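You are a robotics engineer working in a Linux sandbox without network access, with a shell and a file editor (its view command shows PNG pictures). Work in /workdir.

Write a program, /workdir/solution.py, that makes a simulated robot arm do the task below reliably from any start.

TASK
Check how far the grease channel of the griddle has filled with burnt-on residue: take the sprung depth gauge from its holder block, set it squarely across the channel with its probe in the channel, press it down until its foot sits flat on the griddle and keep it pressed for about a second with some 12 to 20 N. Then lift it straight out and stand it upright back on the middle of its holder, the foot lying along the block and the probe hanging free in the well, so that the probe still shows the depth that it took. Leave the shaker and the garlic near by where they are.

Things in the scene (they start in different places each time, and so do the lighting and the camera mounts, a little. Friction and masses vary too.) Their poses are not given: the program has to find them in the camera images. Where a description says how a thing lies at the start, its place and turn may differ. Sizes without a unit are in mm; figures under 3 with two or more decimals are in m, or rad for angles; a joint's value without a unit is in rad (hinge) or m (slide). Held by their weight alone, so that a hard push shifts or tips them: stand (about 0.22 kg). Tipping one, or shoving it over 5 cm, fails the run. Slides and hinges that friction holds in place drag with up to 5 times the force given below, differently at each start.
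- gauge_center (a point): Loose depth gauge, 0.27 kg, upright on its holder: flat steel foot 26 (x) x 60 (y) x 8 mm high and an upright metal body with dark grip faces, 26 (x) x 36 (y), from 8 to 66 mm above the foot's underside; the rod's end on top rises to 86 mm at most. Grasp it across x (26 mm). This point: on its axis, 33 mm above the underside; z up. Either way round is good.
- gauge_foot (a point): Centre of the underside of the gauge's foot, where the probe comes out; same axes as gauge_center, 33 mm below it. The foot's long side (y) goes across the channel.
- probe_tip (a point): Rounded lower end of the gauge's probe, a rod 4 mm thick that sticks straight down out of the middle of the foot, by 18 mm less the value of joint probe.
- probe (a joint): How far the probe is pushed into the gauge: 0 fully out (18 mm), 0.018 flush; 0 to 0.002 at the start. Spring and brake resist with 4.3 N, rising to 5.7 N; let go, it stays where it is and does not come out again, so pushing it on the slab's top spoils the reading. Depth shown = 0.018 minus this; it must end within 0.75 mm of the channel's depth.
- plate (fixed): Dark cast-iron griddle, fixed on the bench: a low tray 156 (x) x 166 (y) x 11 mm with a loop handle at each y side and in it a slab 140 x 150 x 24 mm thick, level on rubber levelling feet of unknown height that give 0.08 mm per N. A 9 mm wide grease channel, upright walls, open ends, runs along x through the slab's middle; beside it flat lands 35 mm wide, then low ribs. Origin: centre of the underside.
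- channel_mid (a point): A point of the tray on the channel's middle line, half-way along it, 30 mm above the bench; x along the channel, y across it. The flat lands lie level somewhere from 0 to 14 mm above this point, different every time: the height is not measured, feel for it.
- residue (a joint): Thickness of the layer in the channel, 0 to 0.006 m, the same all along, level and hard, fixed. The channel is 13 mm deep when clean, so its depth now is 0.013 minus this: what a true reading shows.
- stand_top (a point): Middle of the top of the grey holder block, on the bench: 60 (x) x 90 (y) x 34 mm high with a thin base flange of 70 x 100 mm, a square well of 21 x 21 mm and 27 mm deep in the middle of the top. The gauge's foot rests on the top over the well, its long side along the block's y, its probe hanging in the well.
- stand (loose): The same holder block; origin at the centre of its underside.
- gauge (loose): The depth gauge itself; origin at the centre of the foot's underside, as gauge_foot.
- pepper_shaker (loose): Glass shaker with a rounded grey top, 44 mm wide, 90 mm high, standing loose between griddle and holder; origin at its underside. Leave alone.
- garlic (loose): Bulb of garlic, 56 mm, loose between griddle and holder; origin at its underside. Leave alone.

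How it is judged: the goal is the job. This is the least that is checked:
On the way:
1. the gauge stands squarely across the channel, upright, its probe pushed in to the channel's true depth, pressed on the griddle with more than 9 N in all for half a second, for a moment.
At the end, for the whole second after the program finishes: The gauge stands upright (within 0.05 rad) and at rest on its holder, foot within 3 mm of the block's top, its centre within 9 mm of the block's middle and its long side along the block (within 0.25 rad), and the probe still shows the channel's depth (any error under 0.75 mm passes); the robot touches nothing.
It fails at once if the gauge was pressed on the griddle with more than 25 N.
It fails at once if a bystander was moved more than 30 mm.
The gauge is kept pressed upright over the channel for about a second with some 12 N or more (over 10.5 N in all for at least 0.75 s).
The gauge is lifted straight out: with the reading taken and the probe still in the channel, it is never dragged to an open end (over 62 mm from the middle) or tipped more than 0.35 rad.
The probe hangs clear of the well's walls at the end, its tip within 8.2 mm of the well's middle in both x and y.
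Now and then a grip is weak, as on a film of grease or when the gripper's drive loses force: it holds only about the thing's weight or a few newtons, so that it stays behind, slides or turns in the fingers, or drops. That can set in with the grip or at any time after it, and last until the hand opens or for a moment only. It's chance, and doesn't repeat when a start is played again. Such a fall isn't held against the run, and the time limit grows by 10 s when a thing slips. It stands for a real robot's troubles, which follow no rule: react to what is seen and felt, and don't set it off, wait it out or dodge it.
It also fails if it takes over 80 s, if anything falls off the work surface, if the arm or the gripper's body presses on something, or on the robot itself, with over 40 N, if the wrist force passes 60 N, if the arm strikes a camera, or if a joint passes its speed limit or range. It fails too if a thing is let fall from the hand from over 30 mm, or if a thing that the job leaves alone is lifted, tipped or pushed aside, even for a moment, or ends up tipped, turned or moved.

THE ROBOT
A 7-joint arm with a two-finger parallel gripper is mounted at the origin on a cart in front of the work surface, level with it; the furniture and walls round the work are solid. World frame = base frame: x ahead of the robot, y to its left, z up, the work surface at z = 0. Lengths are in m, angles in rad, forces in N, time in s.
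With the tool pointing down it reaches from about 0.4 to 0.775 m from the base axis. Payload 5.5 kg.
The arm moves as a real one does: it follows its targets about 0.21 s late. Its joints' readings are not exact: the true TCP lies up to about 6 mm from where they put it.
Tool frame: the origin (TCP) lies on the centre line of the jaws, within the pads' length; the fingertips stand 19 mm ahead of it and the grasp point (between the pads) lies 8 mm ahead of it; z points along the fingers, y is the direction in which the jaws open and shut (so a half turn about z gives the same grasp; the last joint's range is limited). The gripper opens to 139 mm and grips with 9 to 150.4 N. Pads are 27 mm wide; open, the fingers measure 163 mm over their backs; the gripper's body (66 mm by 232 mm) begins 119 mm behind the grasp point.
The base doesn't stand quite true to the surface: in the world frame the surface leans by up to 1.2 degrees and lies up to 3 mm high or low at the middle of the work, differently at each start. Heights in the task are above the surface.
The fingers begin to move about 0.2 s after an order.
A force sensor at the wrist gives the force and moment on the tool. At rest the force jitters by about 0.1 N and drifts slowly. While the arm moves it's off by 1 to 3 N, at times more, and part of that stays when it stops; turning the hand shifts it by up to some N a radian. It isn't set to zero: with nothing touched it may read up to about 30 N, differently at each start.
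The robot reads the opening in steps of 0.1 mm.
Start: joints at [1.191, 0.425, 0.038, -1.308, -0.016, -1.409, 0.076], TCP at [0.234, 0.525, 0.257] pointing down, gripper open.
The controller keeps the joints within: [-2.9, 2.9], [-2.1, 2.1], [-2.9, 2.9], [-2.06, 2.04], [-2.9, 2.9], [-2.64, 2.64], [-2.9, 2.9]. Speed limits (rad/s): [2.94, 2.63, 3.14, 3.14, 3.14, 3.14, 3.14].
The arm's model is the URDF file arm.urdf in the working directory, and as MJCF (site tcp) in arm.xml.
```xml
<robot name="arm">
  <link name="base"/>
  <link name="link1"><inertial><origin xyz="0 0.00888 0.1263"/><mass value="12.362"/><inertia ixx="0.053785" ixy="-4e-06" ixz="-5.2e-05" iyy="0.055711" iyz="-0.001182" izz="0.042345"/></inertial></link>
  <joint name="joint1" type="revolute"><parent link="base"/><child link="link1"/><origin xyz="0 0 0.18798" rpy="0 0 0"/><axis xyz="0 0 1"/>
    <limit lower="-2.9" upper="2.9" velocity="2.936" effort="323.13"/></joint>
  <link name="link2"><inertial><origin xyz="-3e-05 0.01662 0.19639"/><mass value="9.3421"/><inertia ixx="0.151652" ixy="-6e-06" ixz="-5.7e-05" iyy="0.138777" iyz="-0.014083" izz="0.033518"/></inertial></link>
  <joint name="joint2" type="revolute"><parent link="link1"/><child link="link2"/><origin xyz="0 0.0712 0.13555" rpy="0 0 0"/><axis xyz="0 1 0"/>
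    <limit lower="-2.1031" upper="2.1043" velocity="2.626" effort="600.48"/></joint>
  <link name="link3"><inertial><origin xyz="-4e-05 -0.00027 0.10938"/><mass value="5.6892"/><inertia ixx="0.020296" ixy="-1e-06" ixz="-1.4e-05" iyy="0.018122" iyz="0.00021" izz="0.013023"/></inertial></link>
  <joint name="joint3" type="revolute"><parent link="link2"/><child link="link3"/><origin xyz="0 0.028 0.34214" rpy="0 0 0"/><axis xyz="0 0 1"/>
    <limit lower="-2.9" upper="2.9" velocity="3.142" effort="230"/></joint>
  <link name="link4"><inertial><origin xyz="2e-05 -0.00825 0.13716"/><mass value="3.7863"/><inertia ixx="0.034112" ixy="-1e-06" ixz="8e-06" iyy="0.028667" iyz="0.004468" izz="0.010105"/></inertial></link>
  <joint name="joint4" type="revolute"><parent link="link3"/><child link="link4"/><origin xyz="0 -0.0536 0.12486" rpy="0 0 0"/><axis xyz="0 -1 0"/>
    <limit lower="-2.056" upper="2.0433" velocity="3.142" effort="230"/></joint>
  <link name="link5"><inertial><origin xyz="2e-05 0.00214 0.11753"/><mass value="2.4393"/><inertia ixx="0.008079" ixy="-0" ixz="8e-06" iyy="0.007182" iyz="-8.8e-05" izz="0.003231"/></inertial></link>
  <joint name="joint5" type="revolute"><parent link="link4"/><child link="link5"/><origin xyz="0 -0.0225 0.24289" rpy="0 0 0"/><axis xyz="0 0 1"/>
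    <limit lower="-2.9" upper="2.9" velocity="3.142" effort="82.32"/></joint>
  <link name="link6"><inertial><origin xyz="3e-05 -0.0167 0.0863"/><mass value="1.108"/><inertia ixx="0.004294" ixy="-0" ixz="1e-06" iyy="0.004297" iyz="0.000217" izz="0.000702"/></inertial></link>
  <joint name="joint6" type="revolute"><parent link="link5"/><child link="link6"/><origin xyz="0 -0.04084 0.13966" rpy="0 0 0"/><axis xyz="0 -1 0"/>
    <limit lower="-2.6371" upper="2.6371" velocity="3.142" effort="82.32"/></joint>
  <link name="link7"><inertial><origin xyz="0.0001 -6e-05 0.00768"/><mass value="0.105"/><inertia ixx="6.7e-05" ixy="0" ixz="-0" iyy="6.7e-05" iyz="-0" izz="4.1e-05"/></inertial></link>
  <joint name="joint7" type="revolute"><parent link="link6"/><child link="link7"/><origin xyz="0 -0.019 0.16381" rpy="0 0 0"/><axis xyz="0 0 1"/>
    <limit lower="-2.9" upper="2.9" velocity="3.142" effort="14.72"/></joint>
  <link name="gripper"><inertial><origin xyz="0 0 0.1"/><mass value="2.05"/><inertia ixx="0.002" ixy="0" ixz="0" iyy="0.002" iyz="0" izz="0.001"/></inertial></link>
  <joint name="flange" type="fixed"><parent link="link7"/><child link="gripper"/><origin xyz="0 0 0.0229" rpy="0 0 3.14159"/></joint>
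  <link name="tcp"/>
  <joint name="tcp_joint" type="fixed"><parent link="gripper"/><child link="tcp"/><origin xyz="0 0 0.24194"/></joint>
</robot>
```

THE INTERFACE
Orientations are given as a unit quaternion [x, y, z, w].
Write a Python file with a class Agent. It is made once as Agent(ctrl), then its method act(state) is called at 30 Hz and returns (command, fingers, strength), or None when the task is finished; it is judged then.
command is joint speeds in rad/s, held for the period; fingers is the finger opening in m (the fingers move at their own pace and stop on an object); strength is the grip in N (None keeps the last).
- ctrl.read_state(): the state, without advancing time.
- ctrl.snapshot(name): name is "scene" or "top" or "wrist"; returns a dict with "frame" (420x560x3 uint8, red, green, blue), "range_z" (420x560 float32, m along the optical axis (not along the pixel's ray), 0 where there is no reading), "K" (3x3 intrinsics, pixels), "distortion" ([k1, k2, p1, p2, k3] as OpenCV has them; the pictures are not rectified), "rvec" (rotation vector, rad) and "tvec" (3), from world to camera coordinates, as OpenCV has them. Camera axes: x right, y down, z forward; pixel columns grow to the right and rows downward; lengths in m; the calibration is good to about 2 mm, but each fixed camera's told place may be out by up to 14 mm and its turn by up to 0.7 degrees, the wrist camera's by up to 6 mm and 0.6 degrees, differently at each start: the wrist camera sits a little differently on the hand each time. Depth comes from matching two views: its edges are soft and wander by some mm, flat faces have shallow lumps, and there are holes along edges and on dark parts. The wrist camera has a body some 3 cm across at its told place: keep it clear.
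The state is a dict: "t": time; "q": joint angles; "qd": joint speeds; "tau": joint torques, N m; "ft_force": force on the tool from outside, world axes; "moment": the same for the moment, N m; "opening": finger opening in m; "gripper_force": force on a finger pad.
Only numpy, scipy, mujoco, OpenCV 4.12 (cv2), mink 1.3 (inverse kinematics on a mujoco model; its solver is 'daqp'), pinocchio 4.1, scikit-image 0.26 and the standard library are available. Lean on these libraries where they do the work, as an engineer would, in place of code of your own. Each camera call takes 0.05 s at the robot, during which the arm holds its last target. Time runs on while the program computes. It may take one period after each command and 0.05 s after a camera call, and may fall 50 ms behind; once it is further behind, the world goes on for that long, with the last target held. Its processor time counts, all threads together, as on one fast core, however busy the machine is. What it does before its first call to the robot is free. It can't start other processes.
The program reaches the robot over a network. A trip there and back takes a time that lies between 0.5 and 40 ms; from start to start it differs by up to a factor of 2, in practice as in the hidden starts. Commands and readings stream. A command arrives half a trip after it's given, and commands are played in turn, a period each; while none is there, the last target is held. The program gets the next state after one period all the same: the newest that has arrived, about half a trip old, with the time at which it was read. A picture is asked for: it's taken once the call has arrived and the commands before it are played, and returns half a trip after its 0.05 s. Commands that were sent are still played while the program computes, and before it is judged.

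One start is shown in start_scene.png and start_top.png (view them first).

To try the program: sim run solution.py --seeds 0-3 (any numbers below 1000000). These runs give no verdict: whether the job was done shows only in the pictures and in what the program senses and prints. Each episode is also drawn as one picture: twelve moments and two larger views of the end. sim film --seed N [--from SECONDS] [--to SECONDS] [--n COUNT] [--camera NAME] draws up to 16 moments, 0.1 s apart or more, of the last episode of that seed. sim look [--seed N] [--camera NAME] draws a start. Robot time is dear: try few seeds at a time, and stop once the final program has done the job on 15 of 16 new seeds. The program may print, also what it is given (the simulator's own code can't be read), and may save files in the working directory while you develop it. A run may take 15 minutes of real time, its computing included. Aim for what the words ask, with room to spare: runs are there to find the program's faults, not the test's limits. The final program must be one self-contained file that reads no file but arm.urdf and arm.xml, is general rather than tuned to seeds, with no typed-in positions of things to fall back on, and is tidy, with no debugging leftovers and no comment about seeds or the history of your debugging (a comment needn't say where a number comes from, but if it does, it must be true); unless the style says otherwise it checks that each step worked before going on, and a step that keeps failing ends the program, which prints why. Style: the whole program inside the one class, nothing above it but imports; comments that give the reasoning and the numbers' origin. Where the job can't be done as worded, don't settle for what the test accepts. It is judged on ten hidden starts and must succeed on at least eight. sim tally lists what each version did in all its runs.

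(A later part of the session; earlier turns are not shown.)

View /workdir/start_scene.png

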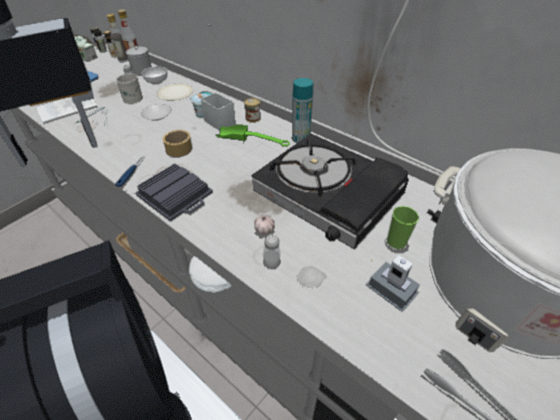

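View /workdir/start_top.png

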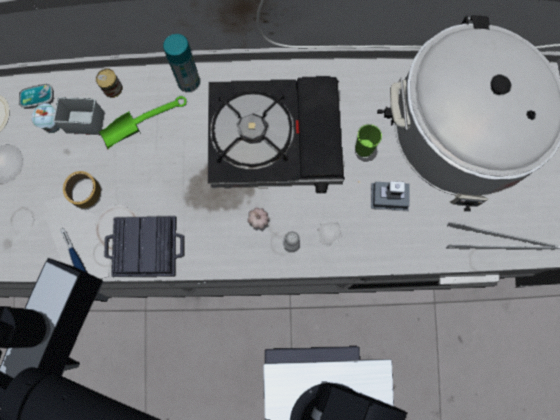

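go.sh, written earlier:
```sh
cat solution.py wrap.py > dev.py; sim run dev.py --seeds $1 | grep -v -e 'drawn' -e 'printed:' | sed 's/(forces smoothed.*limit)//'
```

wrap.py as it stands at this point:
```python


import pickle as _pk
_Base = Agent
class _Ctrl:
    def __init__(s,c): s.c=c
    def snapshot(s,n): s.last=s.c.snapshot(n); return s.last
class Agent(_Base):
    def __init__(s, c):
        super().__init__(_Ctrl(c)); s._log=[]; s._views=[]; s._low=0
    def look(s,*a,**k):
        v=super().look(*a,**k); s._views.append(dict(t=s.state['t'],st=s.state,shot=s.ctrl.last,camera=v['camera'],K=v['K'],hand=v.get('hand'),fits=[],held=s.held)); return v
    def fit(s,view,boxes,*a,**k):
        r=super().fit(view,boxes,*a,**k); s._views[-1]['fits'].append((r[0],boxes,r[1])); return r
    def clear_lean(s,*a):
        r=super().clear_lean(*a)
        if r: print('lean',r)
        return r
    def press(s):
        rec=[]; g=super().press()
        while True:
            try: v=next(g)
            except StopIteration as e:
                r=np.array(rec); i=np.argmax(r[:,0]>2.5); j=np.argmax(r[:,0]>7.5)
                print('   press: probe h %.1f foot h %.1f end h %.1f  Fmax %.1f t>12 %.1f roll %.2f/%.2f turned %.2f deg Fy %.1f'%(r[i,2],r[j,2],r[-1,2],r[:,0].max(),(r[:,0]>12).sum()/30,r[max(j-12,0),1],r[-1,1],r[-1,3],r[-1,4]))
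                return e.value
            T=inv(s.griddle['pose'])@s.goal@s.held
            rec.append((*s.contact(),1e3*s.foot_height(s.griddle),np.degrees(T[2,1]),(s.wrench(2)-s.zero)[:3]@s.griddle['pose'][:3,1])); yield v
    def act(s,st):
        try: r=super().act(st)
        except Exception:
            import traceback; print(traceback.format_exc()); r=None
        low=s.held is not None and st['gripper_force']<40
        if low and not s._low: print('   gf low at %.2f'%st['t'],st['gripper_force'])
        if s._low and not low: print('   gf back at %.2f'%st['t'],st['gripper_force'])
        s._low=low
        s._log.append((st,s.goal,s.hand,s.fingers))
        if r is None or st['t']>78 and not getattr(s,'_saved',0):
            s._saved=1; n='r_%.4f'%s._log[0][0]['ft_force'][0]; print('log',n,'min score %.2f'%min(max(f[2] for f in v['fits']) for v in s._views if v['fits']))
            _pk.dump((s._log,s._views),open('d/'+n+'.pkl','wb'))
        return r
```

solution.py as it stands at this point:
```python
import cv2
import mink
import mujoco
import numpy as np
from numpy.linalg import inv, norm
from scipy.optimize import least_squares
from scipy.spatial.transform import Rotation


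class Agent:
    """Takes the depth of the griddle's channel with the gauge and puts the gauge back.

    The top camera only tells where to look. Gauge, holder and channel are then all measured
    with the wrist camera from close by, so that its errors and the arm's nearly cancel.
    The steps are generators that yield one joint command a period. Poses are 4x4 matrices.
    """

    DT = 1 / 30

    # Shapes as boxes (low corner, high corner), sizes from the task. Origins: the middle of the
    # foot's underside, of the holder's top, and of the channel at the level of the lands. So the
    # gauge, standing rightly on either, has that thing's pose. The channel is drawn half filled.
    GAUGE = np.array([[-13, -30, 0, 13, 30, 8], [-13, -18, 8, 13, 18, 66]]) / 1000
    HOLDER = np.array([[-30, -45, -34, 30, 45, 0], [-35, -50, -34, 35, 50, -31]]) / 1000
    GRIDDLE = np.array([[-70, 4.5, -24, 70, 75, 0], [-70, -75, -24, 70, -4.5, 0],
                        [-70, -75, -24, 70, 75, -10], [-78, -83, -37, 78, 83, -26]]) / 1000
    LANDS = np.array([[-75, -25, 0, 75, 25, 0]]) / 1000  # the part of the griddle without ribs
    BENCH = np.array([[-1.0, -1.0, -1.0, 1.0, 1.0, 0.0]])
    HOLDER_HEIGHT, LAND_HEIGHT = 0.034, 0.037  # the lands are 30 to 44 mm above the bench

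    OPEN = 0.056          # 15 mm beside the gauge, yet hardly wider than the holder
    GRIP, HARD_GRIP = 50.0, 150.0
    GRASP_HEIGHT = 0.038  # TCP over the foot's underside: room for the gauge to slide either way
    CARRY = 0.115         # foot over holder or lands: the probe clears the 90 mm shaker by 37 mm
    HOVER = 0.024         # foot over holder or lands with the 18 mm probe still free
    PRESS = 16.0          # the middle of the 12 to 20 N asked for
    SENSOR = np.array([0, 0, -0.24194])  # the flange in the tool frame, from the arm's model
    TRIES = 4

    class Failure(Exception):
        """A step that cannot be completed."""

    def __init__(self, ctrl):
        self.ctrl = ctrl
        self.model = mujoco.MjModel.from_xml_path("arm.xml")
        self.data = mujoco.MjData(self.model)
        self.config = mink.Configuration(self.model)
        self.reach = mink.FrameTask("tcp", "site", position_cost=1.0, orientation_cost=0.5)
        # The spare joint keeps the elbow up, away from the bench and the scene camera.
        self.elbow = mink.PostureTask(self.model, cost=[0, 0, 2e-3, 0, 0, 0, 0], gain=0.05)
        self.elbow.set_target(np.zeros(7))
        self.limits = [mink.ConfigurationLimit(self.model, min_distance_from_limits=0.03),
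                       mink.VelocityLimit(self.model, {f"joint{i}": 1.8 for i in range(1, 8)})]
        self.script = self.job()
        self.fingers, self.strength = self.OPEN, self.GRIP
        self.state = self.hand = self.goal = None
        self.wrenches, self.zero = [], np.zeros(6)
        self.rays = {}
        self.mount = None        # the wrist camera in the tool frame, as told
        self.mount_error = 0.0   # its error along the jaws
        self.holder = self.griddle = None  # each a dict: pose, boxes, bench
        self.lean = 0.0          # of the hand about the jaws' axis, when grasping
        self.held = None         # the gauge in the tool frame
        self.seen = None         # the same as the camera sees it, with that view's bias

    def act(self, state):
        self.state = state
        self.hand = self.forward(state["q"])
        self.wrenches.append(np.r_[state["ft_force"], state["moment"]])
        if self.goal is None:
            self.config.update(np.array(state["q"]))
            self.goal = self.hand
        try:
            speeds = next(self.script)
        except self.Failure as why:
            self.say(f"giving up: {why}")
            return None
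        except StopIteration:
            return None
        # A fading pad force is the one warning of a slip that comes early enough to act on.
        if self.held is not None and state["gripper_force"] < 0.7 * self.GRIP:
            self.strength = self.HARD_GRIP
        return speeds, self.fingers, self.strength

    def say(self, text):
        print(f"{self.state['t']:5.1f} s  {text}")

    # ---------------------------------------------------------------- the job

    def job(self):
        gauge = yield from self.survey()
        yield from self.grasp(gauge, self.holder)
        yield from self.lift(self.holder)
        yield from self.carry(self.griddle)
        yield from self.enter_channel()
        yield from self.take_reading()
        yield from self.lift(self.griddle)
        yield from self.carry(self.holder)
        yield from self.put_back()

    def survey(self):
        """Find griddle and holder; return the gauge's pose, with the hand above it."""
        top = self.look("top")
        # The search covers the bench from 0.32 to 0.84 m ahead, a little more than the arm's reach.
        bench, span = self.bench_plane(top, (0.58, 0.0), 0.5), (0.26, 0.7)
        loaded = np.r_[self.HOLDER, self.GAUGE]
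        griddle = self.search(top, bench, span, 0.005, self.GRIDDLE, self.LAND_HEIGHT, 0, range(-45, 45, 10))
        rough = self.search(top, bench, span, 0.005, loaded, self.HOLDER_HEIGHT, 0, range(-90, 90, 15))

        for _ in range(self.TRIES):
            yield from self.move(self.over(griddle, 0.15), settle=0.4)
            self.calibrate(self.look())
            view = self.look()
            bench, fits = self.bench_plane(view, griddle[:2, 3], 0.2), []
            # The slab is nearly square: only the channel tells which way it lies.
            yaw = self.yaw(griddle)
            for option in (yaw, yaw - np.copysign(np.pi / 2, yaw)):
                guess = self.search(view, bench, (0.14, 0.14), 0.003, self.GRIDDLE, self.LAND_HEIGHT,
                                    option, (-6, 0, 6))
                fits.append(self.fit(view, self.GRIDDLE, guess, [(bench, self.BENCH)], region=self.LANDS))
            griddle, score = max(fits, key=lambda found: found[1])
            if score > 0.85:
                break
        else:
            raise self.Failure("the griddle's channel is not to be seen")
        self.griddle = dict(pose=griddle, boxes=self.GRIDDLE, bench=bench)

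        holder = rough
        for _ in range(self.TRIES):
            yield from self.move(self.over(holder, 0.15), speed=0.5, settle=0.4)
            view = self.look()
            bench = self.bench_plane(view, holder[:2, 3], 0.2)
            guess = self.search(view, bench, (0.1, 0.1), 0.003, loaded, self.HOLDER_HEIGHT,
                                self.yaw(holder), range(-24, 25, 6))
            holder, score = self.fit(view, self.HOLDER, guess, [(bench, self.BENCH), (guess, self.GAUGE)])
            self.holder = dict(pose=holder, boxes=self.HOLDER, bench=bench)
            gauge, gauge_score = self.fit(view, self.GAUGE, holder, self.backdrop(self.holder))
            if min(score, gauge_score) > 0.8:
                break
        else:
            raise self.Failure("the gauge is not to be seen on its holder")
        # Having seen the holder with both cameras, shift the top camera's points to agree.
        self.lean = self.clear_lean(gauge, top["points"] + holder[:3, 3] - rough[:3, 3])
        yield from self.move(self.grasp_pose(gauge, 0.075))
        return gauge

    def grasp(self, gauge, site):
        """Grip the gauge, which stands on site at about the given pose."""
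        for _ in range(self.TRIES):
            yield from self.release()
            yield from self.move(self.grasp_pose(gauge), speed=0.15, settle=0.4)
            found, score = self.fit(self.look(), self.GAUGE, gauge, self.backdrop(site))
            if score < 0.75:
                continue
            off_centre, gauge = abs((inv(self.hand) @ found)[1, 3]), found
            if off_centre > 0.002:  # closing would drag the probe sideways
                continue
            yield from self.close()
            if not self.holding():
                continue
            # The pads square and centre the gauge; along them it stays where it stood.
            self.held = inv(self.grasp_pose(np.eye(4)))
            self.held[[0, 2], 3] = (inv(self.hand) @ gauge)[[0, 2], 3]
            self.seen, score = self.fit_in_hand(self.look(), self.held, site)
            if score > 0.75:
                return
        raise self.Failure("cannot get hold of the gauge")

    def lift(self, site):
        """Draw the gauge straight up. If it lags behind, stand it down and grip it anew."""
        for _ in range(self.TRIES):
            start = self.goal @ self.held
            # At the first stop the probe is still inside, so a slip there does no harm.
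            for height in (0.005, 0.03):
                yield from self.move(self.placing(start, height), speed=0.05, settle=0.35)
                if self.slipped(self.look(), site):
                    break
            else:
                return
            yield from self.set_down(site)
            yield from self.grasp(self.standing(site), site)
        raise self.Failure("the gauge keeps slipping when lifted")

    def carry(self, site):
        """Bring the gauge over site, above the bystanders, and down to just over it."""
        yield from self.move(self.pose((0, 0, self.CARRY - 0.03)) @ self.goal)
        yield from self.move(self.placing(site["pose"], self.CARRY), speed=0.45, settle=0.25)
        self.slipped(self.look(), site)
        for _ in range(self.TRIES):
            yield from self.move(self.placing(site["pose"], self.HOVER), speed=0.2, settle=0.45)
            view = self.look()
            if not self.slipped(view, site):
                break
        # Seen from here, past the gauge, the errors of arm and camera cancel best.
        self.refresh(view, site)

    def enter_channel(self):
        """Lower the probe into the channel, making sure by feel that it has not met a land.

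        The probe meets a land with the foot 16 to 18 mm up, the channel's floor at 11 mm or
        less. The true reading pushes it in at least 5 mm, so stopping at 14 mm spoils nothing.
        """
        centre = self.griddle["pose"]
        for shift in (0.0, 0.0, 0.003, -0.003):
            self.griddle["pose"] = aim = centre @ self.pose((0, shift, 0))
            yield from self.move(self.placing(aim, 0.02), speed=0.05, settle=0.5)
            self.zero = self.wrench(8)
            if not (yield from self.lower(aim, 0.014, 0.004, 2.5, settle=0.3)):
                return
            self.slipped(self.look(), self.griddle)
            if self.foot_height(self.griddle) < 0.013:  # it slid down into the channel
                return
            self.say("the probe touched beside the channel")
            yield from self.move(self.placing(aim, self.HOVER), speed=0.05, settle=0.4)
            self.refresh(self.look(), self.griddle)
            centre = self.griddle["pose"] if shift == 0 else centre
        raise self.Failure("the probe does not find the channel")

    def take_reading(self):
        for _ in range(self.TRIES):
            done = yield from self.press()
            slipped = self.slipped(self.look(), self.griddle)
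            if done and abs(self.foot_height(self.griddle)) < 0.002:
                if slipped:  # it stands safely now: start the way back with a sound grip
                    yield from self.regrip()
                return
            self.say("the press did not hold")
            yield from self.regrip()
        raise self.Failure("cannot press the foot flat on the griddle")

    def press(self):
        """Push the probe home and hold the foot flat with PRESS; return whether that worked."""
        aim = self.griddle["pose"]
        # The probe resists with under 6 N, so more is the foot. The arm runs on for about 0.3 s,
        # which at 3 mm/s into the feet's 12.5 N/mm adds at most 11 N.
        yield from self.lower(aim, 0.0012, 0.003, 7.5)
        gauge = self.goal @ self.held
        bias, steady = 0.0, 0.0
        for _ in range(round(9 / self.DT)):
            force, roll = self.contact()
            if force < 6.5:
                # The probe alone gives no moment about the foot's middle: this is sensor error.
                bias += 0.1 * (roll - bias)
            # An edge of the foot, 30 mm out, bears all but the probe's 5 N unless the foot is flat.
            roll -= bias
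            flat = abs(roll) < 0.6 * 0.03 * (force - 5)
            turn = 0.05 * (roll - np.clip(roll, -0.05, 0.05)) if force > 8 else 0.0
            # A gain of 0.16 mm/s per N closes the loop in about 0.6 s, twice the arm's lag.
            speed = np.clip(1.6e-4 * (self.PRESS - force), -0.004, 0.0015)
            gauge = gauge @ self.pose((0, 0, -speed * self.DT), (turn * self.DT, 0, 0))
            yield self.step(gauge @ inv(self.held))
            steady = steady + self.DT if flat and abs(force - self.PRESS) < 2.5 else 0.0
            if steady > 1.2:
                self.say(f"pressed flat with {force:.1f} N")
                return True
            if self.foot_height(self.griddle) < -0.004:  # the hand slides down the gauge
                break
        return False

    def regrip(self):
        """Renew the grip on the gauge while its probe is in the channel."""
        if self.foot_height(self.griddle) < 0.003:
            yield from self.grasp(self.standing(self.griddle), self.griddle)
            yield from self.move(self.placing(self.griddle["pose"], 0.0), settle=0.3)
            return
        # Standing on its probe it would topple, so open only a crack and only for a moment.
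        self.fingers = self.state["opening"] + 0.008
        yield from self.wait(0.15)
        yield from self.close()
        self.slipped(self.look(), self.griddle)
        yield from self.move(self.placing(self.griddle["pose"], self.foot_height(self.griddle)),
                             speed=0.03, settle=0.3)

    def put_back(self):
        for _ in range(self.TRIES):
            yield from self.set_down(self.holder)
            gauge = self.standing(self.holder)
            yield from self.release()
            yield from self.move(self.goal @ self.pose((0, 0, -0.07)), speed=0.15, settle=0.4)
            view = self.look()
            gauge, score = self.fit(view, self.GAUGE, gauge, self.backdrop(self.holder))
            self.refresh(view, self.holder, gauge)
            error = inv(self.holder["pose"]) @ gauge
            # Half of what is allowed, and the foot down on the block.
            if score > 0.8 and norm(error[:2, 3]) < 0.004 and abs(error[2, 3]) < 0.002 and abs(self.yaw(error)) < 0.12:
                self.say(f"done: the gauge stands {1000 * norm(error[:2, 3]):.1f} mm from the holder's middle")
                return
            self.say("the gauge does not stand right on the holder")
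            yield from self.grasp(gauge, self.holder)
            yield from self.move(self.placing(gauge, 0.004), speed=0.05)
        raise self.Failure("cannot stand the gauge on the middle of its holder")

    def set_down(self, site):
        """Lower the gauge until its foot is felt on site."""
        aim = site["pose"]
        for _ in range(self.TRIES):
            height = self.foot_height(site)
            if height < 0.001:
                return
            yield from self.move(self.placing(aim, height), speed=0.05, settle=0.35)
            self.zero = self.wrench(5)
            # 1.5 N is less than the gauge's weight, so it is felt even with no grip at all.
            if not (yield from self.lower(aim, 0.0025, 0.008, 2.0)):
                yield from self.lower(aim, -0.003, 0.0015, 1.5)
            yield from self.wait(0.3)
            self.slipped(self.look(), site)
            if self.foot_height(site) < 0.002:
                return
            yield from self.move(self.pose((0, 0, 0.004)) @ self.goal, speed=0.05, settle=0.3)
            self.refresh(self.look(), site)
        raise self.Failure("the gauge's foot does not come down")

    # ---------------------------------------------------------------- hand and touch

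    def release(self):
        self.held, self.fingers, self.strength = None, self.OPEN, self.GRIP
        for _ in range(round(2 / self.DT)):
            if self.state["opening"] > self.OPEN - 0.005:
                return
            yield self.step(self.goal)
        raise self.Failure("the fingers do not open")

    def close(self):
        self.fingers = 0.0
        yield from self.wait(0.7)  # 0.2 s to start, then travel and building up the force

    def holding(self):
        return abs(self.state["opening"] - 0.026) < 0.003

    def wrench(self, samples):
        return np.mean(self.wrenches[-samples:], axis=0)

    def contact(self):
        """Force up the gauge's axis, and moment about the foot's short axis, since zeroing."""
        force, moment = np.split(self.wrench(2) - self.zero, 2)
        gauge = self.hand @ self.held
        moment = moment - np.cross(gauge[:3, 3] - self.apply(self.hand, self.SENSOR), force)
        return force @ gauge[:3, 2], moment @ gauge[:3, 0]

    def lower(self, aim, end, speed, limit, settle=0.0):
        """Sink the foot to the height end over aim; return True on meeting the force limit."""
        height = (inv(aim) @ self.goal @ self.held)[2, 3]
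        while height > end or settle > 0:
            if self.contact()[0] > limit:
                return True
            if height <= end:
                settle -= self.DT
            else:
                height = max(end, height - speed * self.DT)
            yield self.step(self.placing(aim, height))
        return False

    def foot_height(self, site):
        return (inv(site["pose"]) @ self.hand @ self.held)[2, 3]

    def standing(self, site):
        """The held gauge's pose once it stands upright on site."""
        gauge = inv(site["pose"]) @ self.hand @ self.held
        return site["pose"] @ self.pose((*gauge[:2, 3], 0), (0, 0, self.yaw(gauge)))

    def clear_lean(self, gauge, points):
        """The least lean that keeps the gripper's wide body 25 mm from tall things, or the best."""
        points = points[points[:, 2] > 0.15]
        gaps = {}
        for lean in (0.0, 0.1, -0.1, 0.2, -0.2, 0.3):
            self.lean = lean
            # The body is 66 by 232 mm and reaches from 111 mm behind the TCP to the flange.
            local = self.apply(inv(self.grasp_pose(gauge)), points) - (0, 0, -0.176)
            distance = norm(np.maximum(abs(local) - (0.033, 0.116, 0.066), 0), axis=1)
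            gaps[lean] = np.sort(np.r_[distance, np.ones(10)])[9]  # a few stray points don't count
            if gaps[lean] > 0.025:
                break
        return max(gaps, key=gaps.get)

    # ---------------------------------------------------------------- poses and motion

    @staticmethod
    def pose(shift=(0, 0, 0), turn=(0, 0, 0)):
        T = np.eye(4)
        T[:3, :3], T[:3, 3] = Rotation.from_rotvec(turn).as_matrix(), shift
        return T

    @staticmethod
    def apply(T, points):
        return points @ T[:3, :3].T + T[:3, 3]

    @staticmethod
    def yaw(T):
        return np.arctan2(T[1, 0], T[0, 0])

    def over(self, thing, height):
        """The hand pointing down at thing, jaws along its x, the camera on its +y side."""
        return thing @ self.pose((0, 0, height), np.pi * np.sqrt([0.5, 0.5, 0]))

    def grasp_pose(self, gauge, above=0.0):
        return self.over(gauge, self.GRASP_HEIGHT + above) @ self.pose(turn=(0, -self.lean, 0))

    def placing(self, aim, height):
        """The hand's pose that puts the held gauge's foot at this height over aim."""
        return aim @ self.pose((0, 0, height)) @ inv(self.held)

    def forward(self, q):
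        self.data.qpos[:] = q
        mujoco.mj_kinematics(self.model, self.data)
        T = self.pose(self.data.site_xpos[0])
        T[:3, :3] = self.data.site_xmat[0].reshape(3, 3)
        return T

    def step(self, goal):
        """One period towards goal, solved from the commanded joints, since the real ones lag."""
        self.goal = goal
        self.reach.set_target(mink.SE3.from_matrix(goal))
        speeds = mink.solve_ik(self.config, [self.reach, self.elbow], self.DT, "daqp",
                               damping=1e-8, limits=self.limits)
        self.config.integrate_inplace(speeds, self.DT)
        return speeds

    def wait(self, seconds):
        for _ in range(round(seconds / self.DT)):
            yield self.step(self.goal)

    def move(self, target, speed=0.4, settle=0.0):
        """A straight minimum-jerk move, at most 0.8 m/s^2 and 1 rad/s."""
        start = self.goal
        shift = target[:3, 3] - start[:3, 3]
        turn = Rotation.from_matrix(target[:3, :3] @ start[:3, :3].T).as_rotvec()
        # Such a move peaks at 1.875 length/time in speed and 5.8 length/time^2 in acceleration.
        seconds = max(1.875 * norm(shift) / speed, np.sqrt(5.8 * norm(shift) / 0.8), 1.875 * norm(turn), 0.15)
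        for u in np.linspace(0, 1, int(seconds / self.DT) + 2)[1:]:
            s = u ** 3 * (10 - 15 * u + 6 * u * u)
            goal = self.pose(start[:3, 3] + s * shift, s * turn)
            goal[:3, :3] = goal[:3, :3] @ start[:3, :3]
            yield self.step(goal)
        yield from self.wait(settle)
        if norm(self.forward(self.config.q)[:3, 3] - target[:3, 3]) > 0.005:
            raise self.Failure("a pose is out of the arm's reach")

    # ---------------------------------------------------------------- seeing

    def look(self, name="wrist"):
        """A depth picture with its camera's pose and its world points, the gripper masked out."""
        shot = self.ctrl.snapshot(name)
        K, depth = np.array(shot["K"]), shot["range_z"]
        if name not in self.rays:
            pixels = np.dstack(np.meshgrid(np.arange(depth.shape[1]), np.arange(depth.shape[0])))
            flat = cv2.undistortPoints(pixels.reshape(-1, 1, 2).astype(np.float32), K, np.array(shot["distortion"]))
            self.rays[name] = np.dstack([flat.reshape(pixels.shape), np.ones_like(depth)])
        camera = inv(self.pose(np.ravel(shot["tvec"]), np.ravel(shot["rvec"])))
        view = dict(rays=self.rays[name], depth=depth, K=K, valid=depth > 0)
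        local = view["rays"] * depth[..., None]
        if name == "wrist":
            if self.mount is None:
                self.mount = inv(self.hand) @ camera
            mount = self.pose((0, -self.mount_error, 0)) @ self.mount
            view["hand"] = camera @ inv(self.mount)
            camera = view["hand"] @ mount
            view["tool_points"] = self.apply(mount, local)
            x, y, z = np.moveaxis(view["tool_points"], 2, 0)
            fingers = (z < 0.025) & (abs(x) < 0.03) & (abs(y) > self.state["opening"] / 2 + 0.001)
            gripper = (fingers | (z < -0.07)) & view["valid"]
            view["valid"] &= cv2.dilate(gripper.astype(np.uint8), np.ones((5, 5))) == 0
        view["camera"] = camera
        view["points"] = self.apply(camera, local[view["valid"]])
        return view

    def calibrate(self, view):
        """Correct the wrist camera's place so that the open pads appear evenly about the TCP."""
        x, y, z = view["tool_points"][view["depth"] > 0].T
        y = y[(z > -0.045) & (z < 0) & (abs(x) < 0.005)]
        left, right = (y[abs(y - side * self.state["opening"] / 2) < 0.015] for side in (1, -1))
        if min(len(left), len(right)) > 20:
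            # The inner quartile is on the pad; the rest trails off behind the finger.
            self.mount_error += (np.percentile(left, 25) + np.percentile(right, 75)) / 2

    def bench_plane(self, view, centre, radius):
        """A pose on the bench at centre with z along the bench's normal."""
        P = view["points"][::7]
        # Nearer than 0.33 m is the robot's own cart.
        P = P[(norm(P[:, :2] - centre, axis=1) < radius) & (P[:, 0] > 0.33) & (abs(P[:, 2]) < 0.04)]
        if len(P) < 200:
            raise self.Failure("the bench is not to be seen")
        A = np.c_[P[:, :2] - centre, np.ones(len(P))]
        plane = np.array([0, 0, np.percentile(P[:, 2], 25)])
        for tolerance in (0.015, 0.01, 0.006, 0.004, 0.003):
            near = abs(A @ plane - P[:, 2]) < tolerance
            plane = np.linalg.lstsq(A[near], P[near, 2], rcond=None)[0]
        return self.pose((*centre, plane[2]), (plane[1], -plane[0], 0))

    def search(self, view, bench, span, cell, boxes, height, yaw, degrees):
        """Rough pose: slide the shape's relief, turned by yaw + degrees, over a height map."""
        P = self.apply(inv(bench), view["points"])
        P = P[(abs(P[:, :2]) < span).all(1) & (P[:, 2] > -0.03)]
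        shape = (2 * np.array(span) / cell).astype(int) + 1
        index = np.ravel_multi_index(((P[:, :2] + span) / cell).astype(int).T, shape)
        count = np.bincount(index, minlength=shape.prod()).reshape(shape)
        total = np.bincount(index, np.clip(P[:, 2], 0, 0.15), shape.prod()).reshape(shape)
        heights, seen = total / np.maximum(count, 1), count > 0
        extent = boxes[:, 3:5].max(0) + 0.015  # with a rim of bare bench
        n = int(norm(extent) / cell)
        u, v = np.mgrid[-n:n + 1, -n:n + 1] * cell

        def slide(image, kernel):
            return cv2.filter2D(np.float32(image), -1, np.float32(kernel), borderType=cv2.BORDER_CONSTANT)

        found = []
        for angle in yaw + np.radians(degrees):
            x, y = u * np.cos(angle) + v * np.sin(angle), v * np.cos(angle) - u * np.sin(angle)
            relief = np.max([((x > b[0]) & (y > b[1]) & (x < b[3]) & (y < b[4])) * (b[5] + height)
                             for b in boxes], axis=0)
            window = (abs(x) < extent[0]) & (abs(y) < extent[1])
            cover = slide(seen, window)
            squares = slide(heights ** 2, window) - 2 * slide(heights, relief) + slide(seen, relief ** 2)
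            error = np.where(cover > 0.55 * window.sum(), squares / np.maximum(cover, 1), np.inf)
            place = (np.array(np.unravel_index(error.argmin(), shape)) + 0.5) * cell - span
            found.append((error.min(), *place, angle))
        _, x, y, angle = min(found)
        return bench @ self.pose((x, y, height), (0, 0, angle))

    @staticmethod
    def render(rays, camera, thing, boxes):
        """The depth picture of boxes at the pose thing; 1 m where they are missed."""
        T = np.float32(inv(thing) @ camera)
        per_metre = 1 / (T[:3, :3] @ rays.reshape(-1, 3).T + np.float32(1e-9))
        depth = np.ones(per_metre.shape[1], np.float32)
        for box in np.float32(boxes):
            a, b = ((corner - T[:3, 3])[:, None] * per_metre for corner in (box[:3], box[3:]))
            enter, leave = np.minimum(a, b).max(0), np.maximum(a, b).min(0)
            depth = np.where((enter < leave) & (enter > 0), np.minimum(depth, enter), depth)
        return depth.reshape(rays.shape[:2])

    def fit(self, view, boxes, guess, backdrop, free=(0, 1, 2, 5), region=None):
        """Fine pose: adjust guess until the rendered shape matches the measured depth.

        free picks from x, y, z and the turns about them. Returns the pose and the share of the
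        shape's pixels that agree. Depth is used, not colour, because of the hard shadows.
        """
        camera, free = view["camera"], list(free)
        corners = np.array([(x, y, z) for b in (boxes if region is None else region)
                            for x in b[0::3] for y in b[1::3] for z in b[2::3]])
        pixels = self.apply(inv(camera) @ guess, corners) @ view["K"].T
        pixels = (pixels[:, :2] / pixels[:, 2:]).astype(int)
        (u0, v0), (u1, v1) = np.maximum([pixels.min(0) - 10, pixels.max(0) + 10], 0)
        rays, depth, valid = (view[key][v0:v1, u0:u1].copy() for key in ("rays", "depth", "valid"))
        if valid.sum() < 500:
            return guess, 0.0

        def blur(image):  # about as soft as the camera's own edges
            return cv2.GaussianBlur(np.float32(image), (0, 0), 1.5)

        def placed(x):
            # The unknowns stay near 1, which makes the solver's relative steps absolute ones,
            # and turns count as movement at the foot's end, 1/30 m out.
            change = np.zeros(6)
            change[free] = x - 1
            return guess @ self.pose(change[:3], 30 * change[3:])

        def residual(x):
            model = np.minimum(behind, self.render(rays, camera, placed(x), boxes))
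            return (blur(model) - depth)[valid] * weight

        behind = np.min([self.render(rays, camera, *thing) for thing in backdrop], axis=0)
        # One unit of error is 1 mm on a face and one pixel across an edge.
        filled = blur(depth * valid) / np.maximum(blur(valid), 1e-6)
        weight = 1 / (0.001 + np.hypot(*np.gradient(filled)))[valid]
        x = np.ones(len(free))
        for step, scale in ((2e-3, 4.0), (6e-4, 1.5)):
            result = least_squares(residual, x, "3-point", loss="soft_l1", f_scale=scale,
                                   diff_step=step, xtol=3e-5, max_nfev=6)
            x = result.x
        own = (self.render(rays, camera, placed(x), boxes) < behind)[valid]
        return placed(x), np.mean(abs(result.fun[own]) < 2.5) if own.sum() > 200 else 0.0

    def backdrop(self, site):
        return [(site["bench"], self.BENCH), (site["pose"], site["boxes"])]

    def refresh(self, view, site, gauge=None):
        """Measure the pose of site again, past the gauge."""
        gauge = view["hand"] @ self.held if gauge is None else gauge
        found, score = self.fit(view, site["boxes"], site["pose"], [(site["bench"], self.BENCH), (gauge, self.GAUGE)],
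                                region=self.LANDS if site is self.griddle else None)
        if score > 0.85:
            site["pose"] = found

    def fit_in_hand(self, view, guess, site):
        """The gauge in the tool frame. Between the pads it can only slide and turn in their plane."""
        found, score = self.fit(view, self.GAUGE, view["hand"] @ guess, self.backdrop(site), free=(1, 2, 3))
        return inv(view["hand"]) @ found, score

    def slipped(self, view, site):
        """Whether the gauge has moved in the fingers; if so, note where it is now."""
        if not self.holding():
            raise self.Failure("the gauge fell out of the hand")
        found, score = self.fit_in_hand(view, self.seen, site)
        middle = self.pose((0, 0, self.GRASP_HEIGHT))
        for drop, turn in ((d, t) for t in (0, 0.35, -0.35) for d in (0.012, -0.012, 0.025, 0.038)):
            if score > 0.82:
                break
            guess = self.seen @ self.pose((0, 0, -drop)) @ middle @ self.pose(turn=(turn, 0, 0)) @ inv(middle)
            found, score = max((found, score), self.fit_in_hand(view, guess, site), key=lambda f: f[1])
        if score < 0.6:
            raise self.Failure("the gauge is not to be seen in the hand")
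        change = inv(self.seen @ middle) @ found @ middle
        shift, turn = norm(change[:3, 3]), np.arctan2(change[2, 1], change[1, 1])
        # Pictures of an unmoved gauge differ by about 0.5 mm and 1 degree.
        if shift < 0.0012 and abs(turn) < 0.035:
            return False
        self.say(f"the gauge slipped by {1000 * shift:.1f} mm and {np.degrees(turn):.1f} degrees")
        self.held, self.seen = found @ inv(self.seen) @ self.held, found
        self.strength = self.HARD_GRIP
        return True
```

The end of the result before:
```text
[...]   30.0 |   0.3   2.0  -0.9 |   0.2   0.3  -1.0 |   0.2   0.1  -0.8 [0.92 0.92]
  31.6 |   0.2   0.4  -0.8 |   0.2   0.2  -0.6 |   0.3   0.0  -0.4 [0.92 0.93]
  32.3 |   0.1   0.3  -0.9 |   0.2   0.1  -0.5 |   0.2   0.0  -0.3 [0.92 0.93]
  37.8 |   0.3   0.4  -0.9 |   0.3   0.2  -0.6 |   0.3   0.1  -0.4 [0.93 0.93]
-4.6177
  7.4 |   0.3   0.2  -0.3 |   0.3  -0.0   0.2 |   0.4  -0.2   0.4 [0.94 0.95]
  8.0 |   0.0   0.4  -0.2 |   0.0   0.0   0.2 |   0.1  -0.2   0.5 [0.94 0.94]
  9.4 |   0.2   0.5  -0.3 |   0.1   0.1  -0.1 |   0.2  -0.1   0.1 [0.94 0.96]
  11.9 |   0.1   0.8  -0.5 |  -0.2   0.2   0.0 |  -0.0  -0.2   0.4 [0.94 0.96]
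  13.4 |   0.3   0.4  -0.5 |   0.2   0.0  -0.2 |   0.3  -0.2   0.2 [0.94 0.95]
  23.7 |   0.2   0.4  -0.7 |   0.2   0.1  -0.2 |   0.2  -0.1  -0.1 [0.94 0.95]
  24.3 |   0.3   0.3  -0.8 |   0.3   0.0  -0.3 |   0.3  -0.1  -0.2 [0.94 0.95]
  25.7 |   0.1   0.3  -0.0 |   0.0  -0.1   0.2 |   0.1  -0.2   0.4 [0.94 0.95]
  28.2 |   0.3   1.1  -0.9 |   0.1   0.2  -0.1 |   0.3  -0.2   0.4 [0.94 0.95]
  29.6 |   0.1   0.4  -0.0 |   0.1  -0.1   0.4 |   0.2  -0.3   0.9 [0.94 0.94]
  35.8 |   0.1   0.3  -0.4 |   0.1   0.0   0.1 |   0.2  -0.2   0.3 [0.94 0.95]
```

```bash
cd /workdir; cat > ed1.py <<'E'
import re
s=open('solution.py').read()
def sub(name,new):
    global s
    m=re.search(r'    def %s\(self.*?(?=\n    def |\n    @static|\n    # ------|\Z)'%name,s,re.S); assert m,name
    s=s[:m.start()]+new.strip('\n')+'\n'+s[m.end():]
def rep(a,b):
    global s
    assert s.count(a)==1,(a,s.count(a)); s=s.replace(a,b)

rep('''        yield from self.move(self.grasp_pose(gauge, 0.075))
        return gauge
''','''        # A leaning hand may put the wrist beyond reach at the griddle. Then set the gauge down
        # the other way round, which leans the hand back towards the robot.
        wrist = self.apply(self.grasp_pose(griddle, self.CARRY), self.WRIST)
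        if self.lean and norm(wrist - self.SHOULDER) > 0.8:  # the arm is straight at 0.85 m
            self.griddle["pose"] = griddle @ self.pose(turn=(0, 0, np.pi))
        yield from self.move(self.grasp_pose(gauge, 0.075))
        return gauge
''')
rep('''    SENSOR = np.array([0, 0, -0.24194])  # the flange in the tool frame, from the arm's model
    TRIES = 4
''','''    TRIES = 4

    # From the arm's model: the flange and joint 6 in the tool frame, joint 2 in the world.
    SENSOR, WRIST = np.array([0, 0, -0.242]), np.array([0, 0, -0.429])
    SHOULDER = np.array([0, 0, 0.324])
''')
rep('''            found, score = self.fit(self.look(), self.GAUGE, gauge, self.backdrop(site))
            if score < 0.75:''','''            view = self.look()
            self.refresh(view, site, gauge)
            # It stands on site, so it takes its height and tilt from there.
            found, score = self.fit(view, self.GAUGE, self.standing(site, gauge), self.backdrop(site))
            if score < 0.75:''')
sub('carry','''
    def carry(self, site):
        """Bring the gauge over site, above the bystanders, and down to just over it."""
        yield from self.move(self.pose((0, 0, self.CARRY - 0.03)) @ self.goal)
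        here, there = self.goal @ self.held, site["pose"] @ self.pose((0, 0, self.CARRY))
        if here[:3, 0] @ there[:3, 0] < 0:
            # A half turn must go the way for which joint 7 has room, so fix its midpoint.
            turn = np.copysign(np.pi / 2, self.config.q[6])
            midway = self.pose((here[:3, 3] + there[:3, 3]) / 2, (0, 0, self.yaw(here) + turn))
            yield from self.move(self.placing(midway, 0.0), speed=0.45)
        yield from self.move(self.placing(there, 0.0), speed=0.45, settle=0.3)
        view = self.look()
        self.slipped(view, site)
        self.refresh(view, site)
        for _ in range(self.TRIES):
            yield from self.move(self.placing(site["pose"], self.HOVER), speed=0.2, settle=0.45)
            view = self.look()
            if not self.slipped(view, site):
                break
        # Seen from here, past the gauge, the errors of arm and camera cancel best.
        if not self.refresh(view, site):
            raise self.Failure("cannot see where to set the gauge down")
''')
rep("self.lower(aim, 0.014, 0.004, 2.5, settle=0.3)","self.lower(aim, 0.014, 0.003, 2.5, settle=0.3)")
sub('take_reading','''
    def take_reading(self):
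        # Once the probe stands on the channel's floor it bears the gauge, which can then no longer
        # slide down. So a look at that moment tells for sure how far the foot has still to go.
        yield from self.lower(self.griddle["pose"], 0.002, 0.003, 2.5)
        yield from self.wait(0.25)
        if self.slipped(self.look(), self.griddle):
            yield from self.unload()
        turn = 0.0
        for _ in range(2 * self.TRIES):
            edge = yield from self.press()
            slipped = self.slipped(self.look(), self.griddle)
            if edge == 0 and abs(self.foot_height(self.griddle)) < 0.002:
                if slipped:  # it stands safely now: start the way back with a sound grip
                    yield from self.regrip()
                return
            if edge:
                # Steps of 0.012 rad are 0.36 mm at the foot's end; halve them on overshooting.
                self.say("the foot stands on one end")
                turn = -turn / 2 if turn * edge < 0 else turn or 0.012 * edge
                self.held = self.held @ self.pose(turn=(-turn, 0, 0))
            else:
                self.say("the press did not hold")
                yield from self.regrip()
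            yield from self.unload()
        raise self.Failure("cannot press the foot flat on the griddle")

    def unload(self):
        """Raise the gauge until it hangs free, then square it up and zero the force sensor.

        Turning it under load makes the foot stick and slip, with peaks of nearly 10 N.
        """
        yield from self.move(self.pose((0, 0, 0.003)) @ self.goal, speed=0.02, settle=0.25)
        self.slipped(self.look(), self.griddle)
        height = max(self.foot_height(self.griddle), 0.002)
        yield from self.move(self.placing(self.griddle["pose"], height), speed=0.02, settle=0.5)
        self.zero = self.wrench(6)
''')
sub('press','''
    def press(self):
        """Push the probe home and hold the gauge with PRESS for 1.2 s.

        Returns 0 if that is done with the foot flat, 1 or -1 if the foot stands on its +y or -y
        end, and None if the force does not build up.
        """
        # The probe resists with under 6 N, so more is the foot. The arm runs on for about 0.3 s and
        # was measured to add up to 16 N per mm, so even an early touch stays under 20 N.
        yield from self.lower(self.griddle["pose"], 0.0012, 0.0025, 7.5)
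        bias, offsets = 0.0, []
        for _ in range(round(9 / self.DT)):
            force, moment = self.contact()
            if force < 6.5:
                # The probe alone gives no moment about the foot's middle: this is sensor error.
                bias += 0.1 * (moment - bias)
            if abs(force - self.PRESS) < 2.5:
                # How far from its middle the foot bears its share, all but the probe's 5 N.
                offsets.append((moment - bias) / (force - 5))
            else:
                offsets.clear()
            if len(offsets) * self.DT > 0.4 and abs(np.mean(offsets)) > 0.02:  # its ends are at 0.03
                return np.sign(np.mean(offsets))
            if len(offsets) * self.DT > 1.2:
                self.say(f"pressed flat with {force:.1f} N")
                return 0
            if self.foot_height(self.griddle) < -0.004:  # the hand slides down the gauge
                break
            # At 16 N per mm this gain has a time constant of 0.5 s, safely over the arm's lag.
            speed = np.clip(1.3e-4 * (self.PRESS - force), -0.004, 0.0013)
            yield self.step(self.pose(-speed * self.DT * self.griddle["pose"][:3, 2]) @ self.goal)
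        return None
''')
sub('regrip','''
    def regrip(self):
        """Renew the grip on the gauge while its probe is in the channel."""
        if self.foot_height(self.griddle) < 0.003:
            yield from self.grasp(self.standing(self.griddle), self.griddle)
            return
        # Standing on its probe it would topple, so open only a crack and only for a moment.
        self.fingers = self.state["opening"] + 0.008
        yield from self.wait(0.15)
        yield from self.close()
''')
rep('''        height = (inv(aim) @ self.goal @ self.held)[2, 3]
        while''','''        height = (inv(aim) @ self.goal @ self.held)[2, 3]
        while''')
sub('standing','''
    def standing(self, site, gauge=None):
        """The pose of the gauge, by default the held one, once it stands upright on site."""
        gauge = inv(site["pose"]) @ (self.hand @ self.held if gauge is None else gauge)
        return site["pose"] @ self.pose((*gauge[:2, 3], 0), (0, 0, self.yaw(gauge)))
''')
sub('clear_lean','''
    def choose_lean(self, gauge, points):
        """Lean the hand just enough to keep the gripper's wide body 15 mm from tall things."""
        points = points[(points[:, 2] > 0.13) & (norm(points[:, :2] - gauge[:2, 3], axis=1) < 0.3)]
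        gaps = {}
        for self.lean in sorted(np.arange(-7, 8) / 10, key=abs):
            distances = np.ones(len(points))
            for above in (0.0, 0.04, 0.08):
                # The body is 66 by 232 mm and reaches from 111 mm behind the TCP to the flange.
                local = self.apply(inv(self.grasp_pose(gauge, above)), points) - (0, 0, -0.176)
                outside = norm(np.maximum(abs(local) - (0.033, 0.116, 0.066), 0), axis=1)
                distances = np.minimum(distances, outside)
            gaps[self.lean] = np.sort(np.r_[distances, np.ones(10)])[9]  # strays don't count
            if gaps[self.lean] > 0.015:
                return
        self.lean = max(gaps, key=gaps.get)
        if gaps[self.lean] == 0:
            raise self.Failure("there is no room for the gripper at the holder")
''')
rep('self.lean = self.clear_lean(gauge','self.choose_lean(gauge')
sub('refresh','''
    def refresh(self, view, site, gauge=None):
        """Measure the pose of site again, past the gauge; return whether it was seen."""
        gauge = view["hand"] @ self.held if gauge is None else gauge
        bench = self.bench_plane(view, site["pose"][:2, 3], 0.2)
        height = (inv(site["bench"]) @ site["pose"])[2, 3]
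        region = self.LANDS if site is self.griddle else None
        # With the hand turned since the last look, the camera's errors no longer cancel.
        for shift in (0.0, 0.008, -0.008, 0.016, -0.016):
            guess = bench @ self.pose((0, 0, height), (0, 0, self.yaw(site["pose"]))) @ self.pose((0, shift, 0))
            found, score = self.fit(view, site["boxes"], guess, [(bench, self.BENCH), (gauge, self.GAUGE)],
                                    region=region)
            if score > 0.9:
                site.update(pose=found, bench=bench)
                return True
        return False
''')
sub('fit_in_hand','''
    def fit_in_hand(self, view, guess, site):
        """The gauge in the tool frame. Between the pads it can only slide and turn in their plane."""
        backdrop, free = self.backdrop(site), (1, 2, 3)
        found, score = self.fit(view, self.GAUGE, view["hand"] @ guess, backdrop, free)
        # The soft outline shifts with what lies behind it, so finish on the faces alone.
        outline = np.uint8(self.render(view["rays"], view["camera"], found, self.GAUGE) < 1)
        faces = dict(view, valid=view["valid"] & (cv2.erode(outline, np.ones((7, 7))) > 0))
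        found, _ = self.fit(faces, self.GAUGE, found, backdrop, free)
        return inv(view["hand"]) @ found, score
''')
rep('''        # Pictures of an unmoved gauge differ by about 0.5 mm and 1 degree.
        if shift < 0.0012 and abs(turn) < 0.035:''','''        # Pictures of an unmoved gauge differ by up to 0.4 mm and 0.7 degrees.
        if shift < 0.0008 and abs(turn) < 0.022:''')
rep("1.875 * norm(turn), 0.15)","1.875 * norm(turn) / 1.2, 0.15)")
rep("at most 0.8 m/s^2 and 1 rad/s","at most 0.8 m/s^2 and 1.2 rad/s")
open('solution.py','w').write(s)
w=open('wrap.py').read()
w=w.replace('''    def clear_lean(s,*a):
        r=super().clear_lean(*a)
        if r: print('lean',r)
        return r
''','''    def choose_lean(s,*a):
        super().choose_lean(*a)
        if s.lean: print('lean',s.lean)
    def refresh(s,view,site,*a):
        p=site['pose']; r=super().refresh(view,site,*a); d=inv(p)@site['pose']
        if not r or norm(d[:3,3])>.002: print('   refresh %.1f'%s.state['t'],r,(d[:3,3]*1e3).round(1),round(s._views[-1]['fits'][-1][2],2))
        return r
''').replace("r=np.array(rec); i","r=np.array(rec+[(0,)*5]*(not rec)); i").replace("r[max(j-12,0),1],r[-1,1]","r[max(j-12,0):j+1,1].mean(),r[-10:,1].mean()")
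open('wrap.py','w').write(w)
E
python ed1.py && bash go.sh 24-26; bash go.sh 56
```

```text
seed 24: ran (42.18 s, 1.21 s of it while the program computed)
  peaks : {'wrist_N': 13.72, 'joint_speed': 0.4}
    lean 0.1
     26.4 s  pressed flat with 16.0 N
       press: probe h 6.9 foot h -0.6 end h -0.6  Fmax 16.2 t>12 1.3 roll -0.17/-0.26 turned 0.00 deg Fy -0.1
     40.8 s  done: the gauge stands 0.4 mm from the holder's middle
    log r_-0.7338 min score 0.92
seed 25: ran (47.4 s, 0.98 s of it while the program computed)
  peaks : {'wrist_N': 13.45, 'joint_speed': 0.36}
    lean 0.5
       refresh 16.5 True [-5.2 -1.4  1.5] 0.99
     29.0 s  pressed flat with 16.1 N
       press: probe h 5.0 foot h 0.5 end h 0.5  Fmax 16.1 t>12 1.4 roll -0.01/-0.04 turned 0.00 deg Fy 2.1
     46.0 s  done: the gauge stands 0.9 mm from the holder's middle
    log r_0.6329 min score 0.96
seed 26: ran (42.4 s, 1.68 s of it while the program computed)
  peaks : {'wrist_N': 12.41, 'joint_speed': 0.43}
    lean 0.6
       refresh 8.3 True [-0.8  2.4  1.9] 1.0
       refresh 14.4 True [-0.4  1.8  1.1] 1.0
     26.8 s  pressed flat with 15.8 N
       press: probe h 6.1 foot h 0.1 end h 0.1  Fmax 15.9 t>12 1.4 roll 0.02/-0.11 turned 0.00 deg Fy 0.9
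     40.8 s  done: the gauge stands 0.3 mm from the holder's middle
    log r_2.7588 min score 0.95
3 run
seed 56: ran (48.71 s, 0.72 s of it while the program computed)
  peaks : {'wrist_N': 13.03, 'joint_speed': 0.38}
    lean 0.4
       refresh 7.3 True [-1.8 -1.4 -2.1] 0.97
       refresh 16.4 True [-0.9 10.3 -1. ] 1.0
     30.3 s  pressed flat with 15.2 N
       press: probe h 5.4 foot h -0.6 end h -1.2  Fmax 15.2 t>12 1.6 roll -0.16/-0.18 turned -0.00 deg Fy 3.3
     47.3 s  done: the gauge stands 0.8 mm from the holder's middle
    log r_5.3542 min score 0.97
1 run
```

View /workdir/pics/film_18_25.png

```bash
cd /workdir; ls -t pics | head -5; bash go.sh 100-107
```

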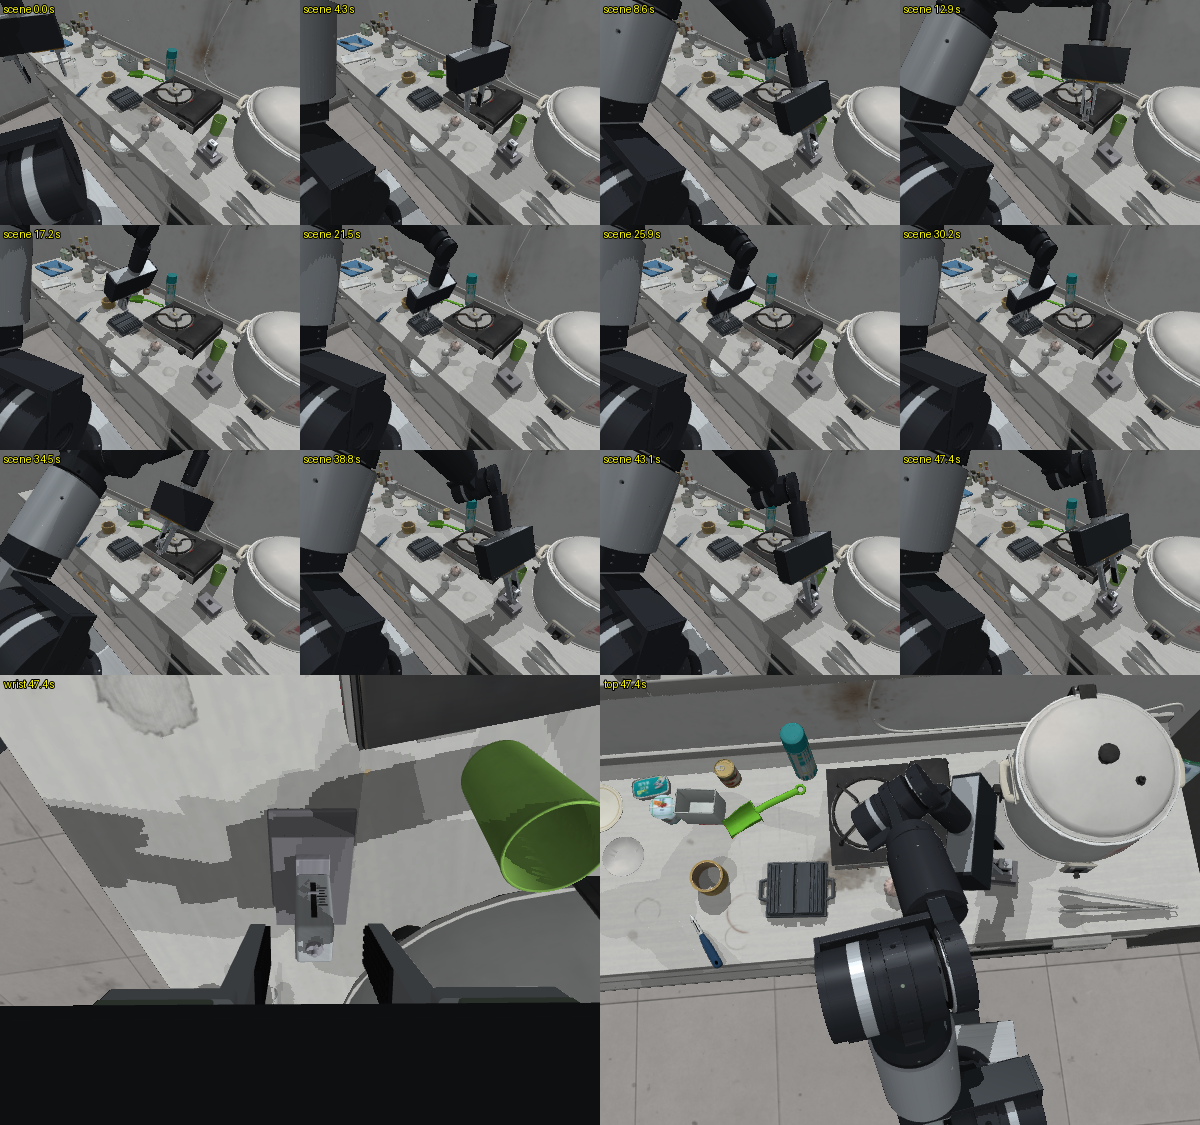

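```text
film_19_56.png
film_18_26.png
film_18_25.png
film_18_24.png
part_1_26.png
seed 100: ran (43.12 s, 1.68 s of it while the program computed)
  peaks : {'wrist_N': 13.29, 'joint_speed': 0.31}
     27.3 s  pressed flat with 16.0 N
       press: probe h 7.4 foot h -0.4 end h -0.4  Fmax 16.1 t>12 1.3 roll -0.04/-0.10 turned -0.00 deg Fy -1.9
     41.7 s  done: the gauge stands 0.7 mm from the holder's middle
    log r_5.9914 min score 0.93
seed 101: ran (43.05 s, 1.5 s of it while the program computed)
  peaks : {'wrist_N': 12.65, 'joint_speed': 0.37}
     27.4 s  pressed flat with 15.4 N
       press: probe h 9.2 foot h -0.7 end h -1.3  Fmax 15.4 t>12 1.6 roll -0.03/-0.06 turned -0.00 deg Fy -1.3
     41.5 s  done: the gauge stands 1.1 mm from the holder's middle
    log r_5.4151 min score 0.93
seed 102: ran (44.04 s, 1.24 s of it while the program computed)
  peaks : {'wrist_N': 12.92, 'joint_speed': 0.3}
     27.7 s  pressed flat with 15.6 N
       press: probe h 7.1 foot h -0.1 end h -0.1  Fmax 15.6 t>12 1.4 roll -0.04/-0.12 turned 0.00 deg Fy -1.3
     42.6 s  done: the gauge stands 1.2 mm from the holder's middle
    log r_5.0846 min score 0.96
seed 103: ran (43.95 s, 1.83 s of it while the program computed)
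  peaks : {'wrist_N': 13.72, 'joint_speed': 0.37}
     27.9 s  pressed flat with 15.2 N
       press: probe h 4.5 foot h -0.3 end h -1.0  Fmax 15.3 t>12 1.7 roll -0.12/-0.25 turned -0.00 deg Fy -0.3
     42.6 s  done: the gauge stands 0.4 mm from the holder's middle
    log r_1.2389 min score 0.92
seed 104: ran (43.68 s, 1.18 s of it while the program computed)
  peaks : {'wrist_N': 12.72, 'joint_speed': 0.42}
     27.6 s  pressed flat with 15.3 N
       press: probe h 8.7 foot h -0.6 end h -1.2  Fmax 15.4 t>12 1.7 roll 0.08/-0.04 turned -0.00 deg Fy -1.4
     42.2 s  done: the gauge stands 1.5 mm from the holder's middle
    log r_0.9814 min score 0.93
seed 105: ran (42.82 s, 1.56 s of it while the program computed)
  peaks : {'wrist_N': 12.85, 'joint_speed': 0.39}
     26.7 s  pressed flat with 15.4 N
       press: probe h 4.9 foot h -0.5 end h -1.2  Fmax 15.4 t>12 1.5 roll 0.10/-0.00 turned 0.00 deg Fy -1.0
     41.4 s  done: the gauge stands 1.7 mm from the holder's middle
    log r_2.0997 min score 0.92
seed 106: ran (42.1 s, 1.07 s of it while the program computed)
  peaks : {'wrist_N': 13.18, 'joint_speed': 0.39}
     26.6 s  pressed flat with 15.3 N
       press: probe h 5.5 foot h -0.0 end h -0.7  Fmax 15.4 t>12 1.6 roll 0.04/-0.07 turned -0.00 deg Fy -1.7
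       refresh 33.1 True [ 1.7 -1.4  0.5] 0.95
     40.7 s  done: the gauge stands 1.0 mm from the holder's middle
    log r_0.5058 min score 0.93
seed 107: ran (42.33 s, 1.23 s of it while the program computed)
  peaks : {'wrist_N': 12.94, 'joint_speed': 0.38}
     26.8 s  pressed flat with 15.3 N
       press: probe h 5.2 foot h 0.3 end h -0.4  Fmax 15.4 t>12 1.7 roll 0.03/-0.01 turned -0.00 deg Fy -1.7
     40.8 s  done: the gauge stands 0.5 mm from the holder's middle
    log r_-0.7434 min score 0.91
8 run
```

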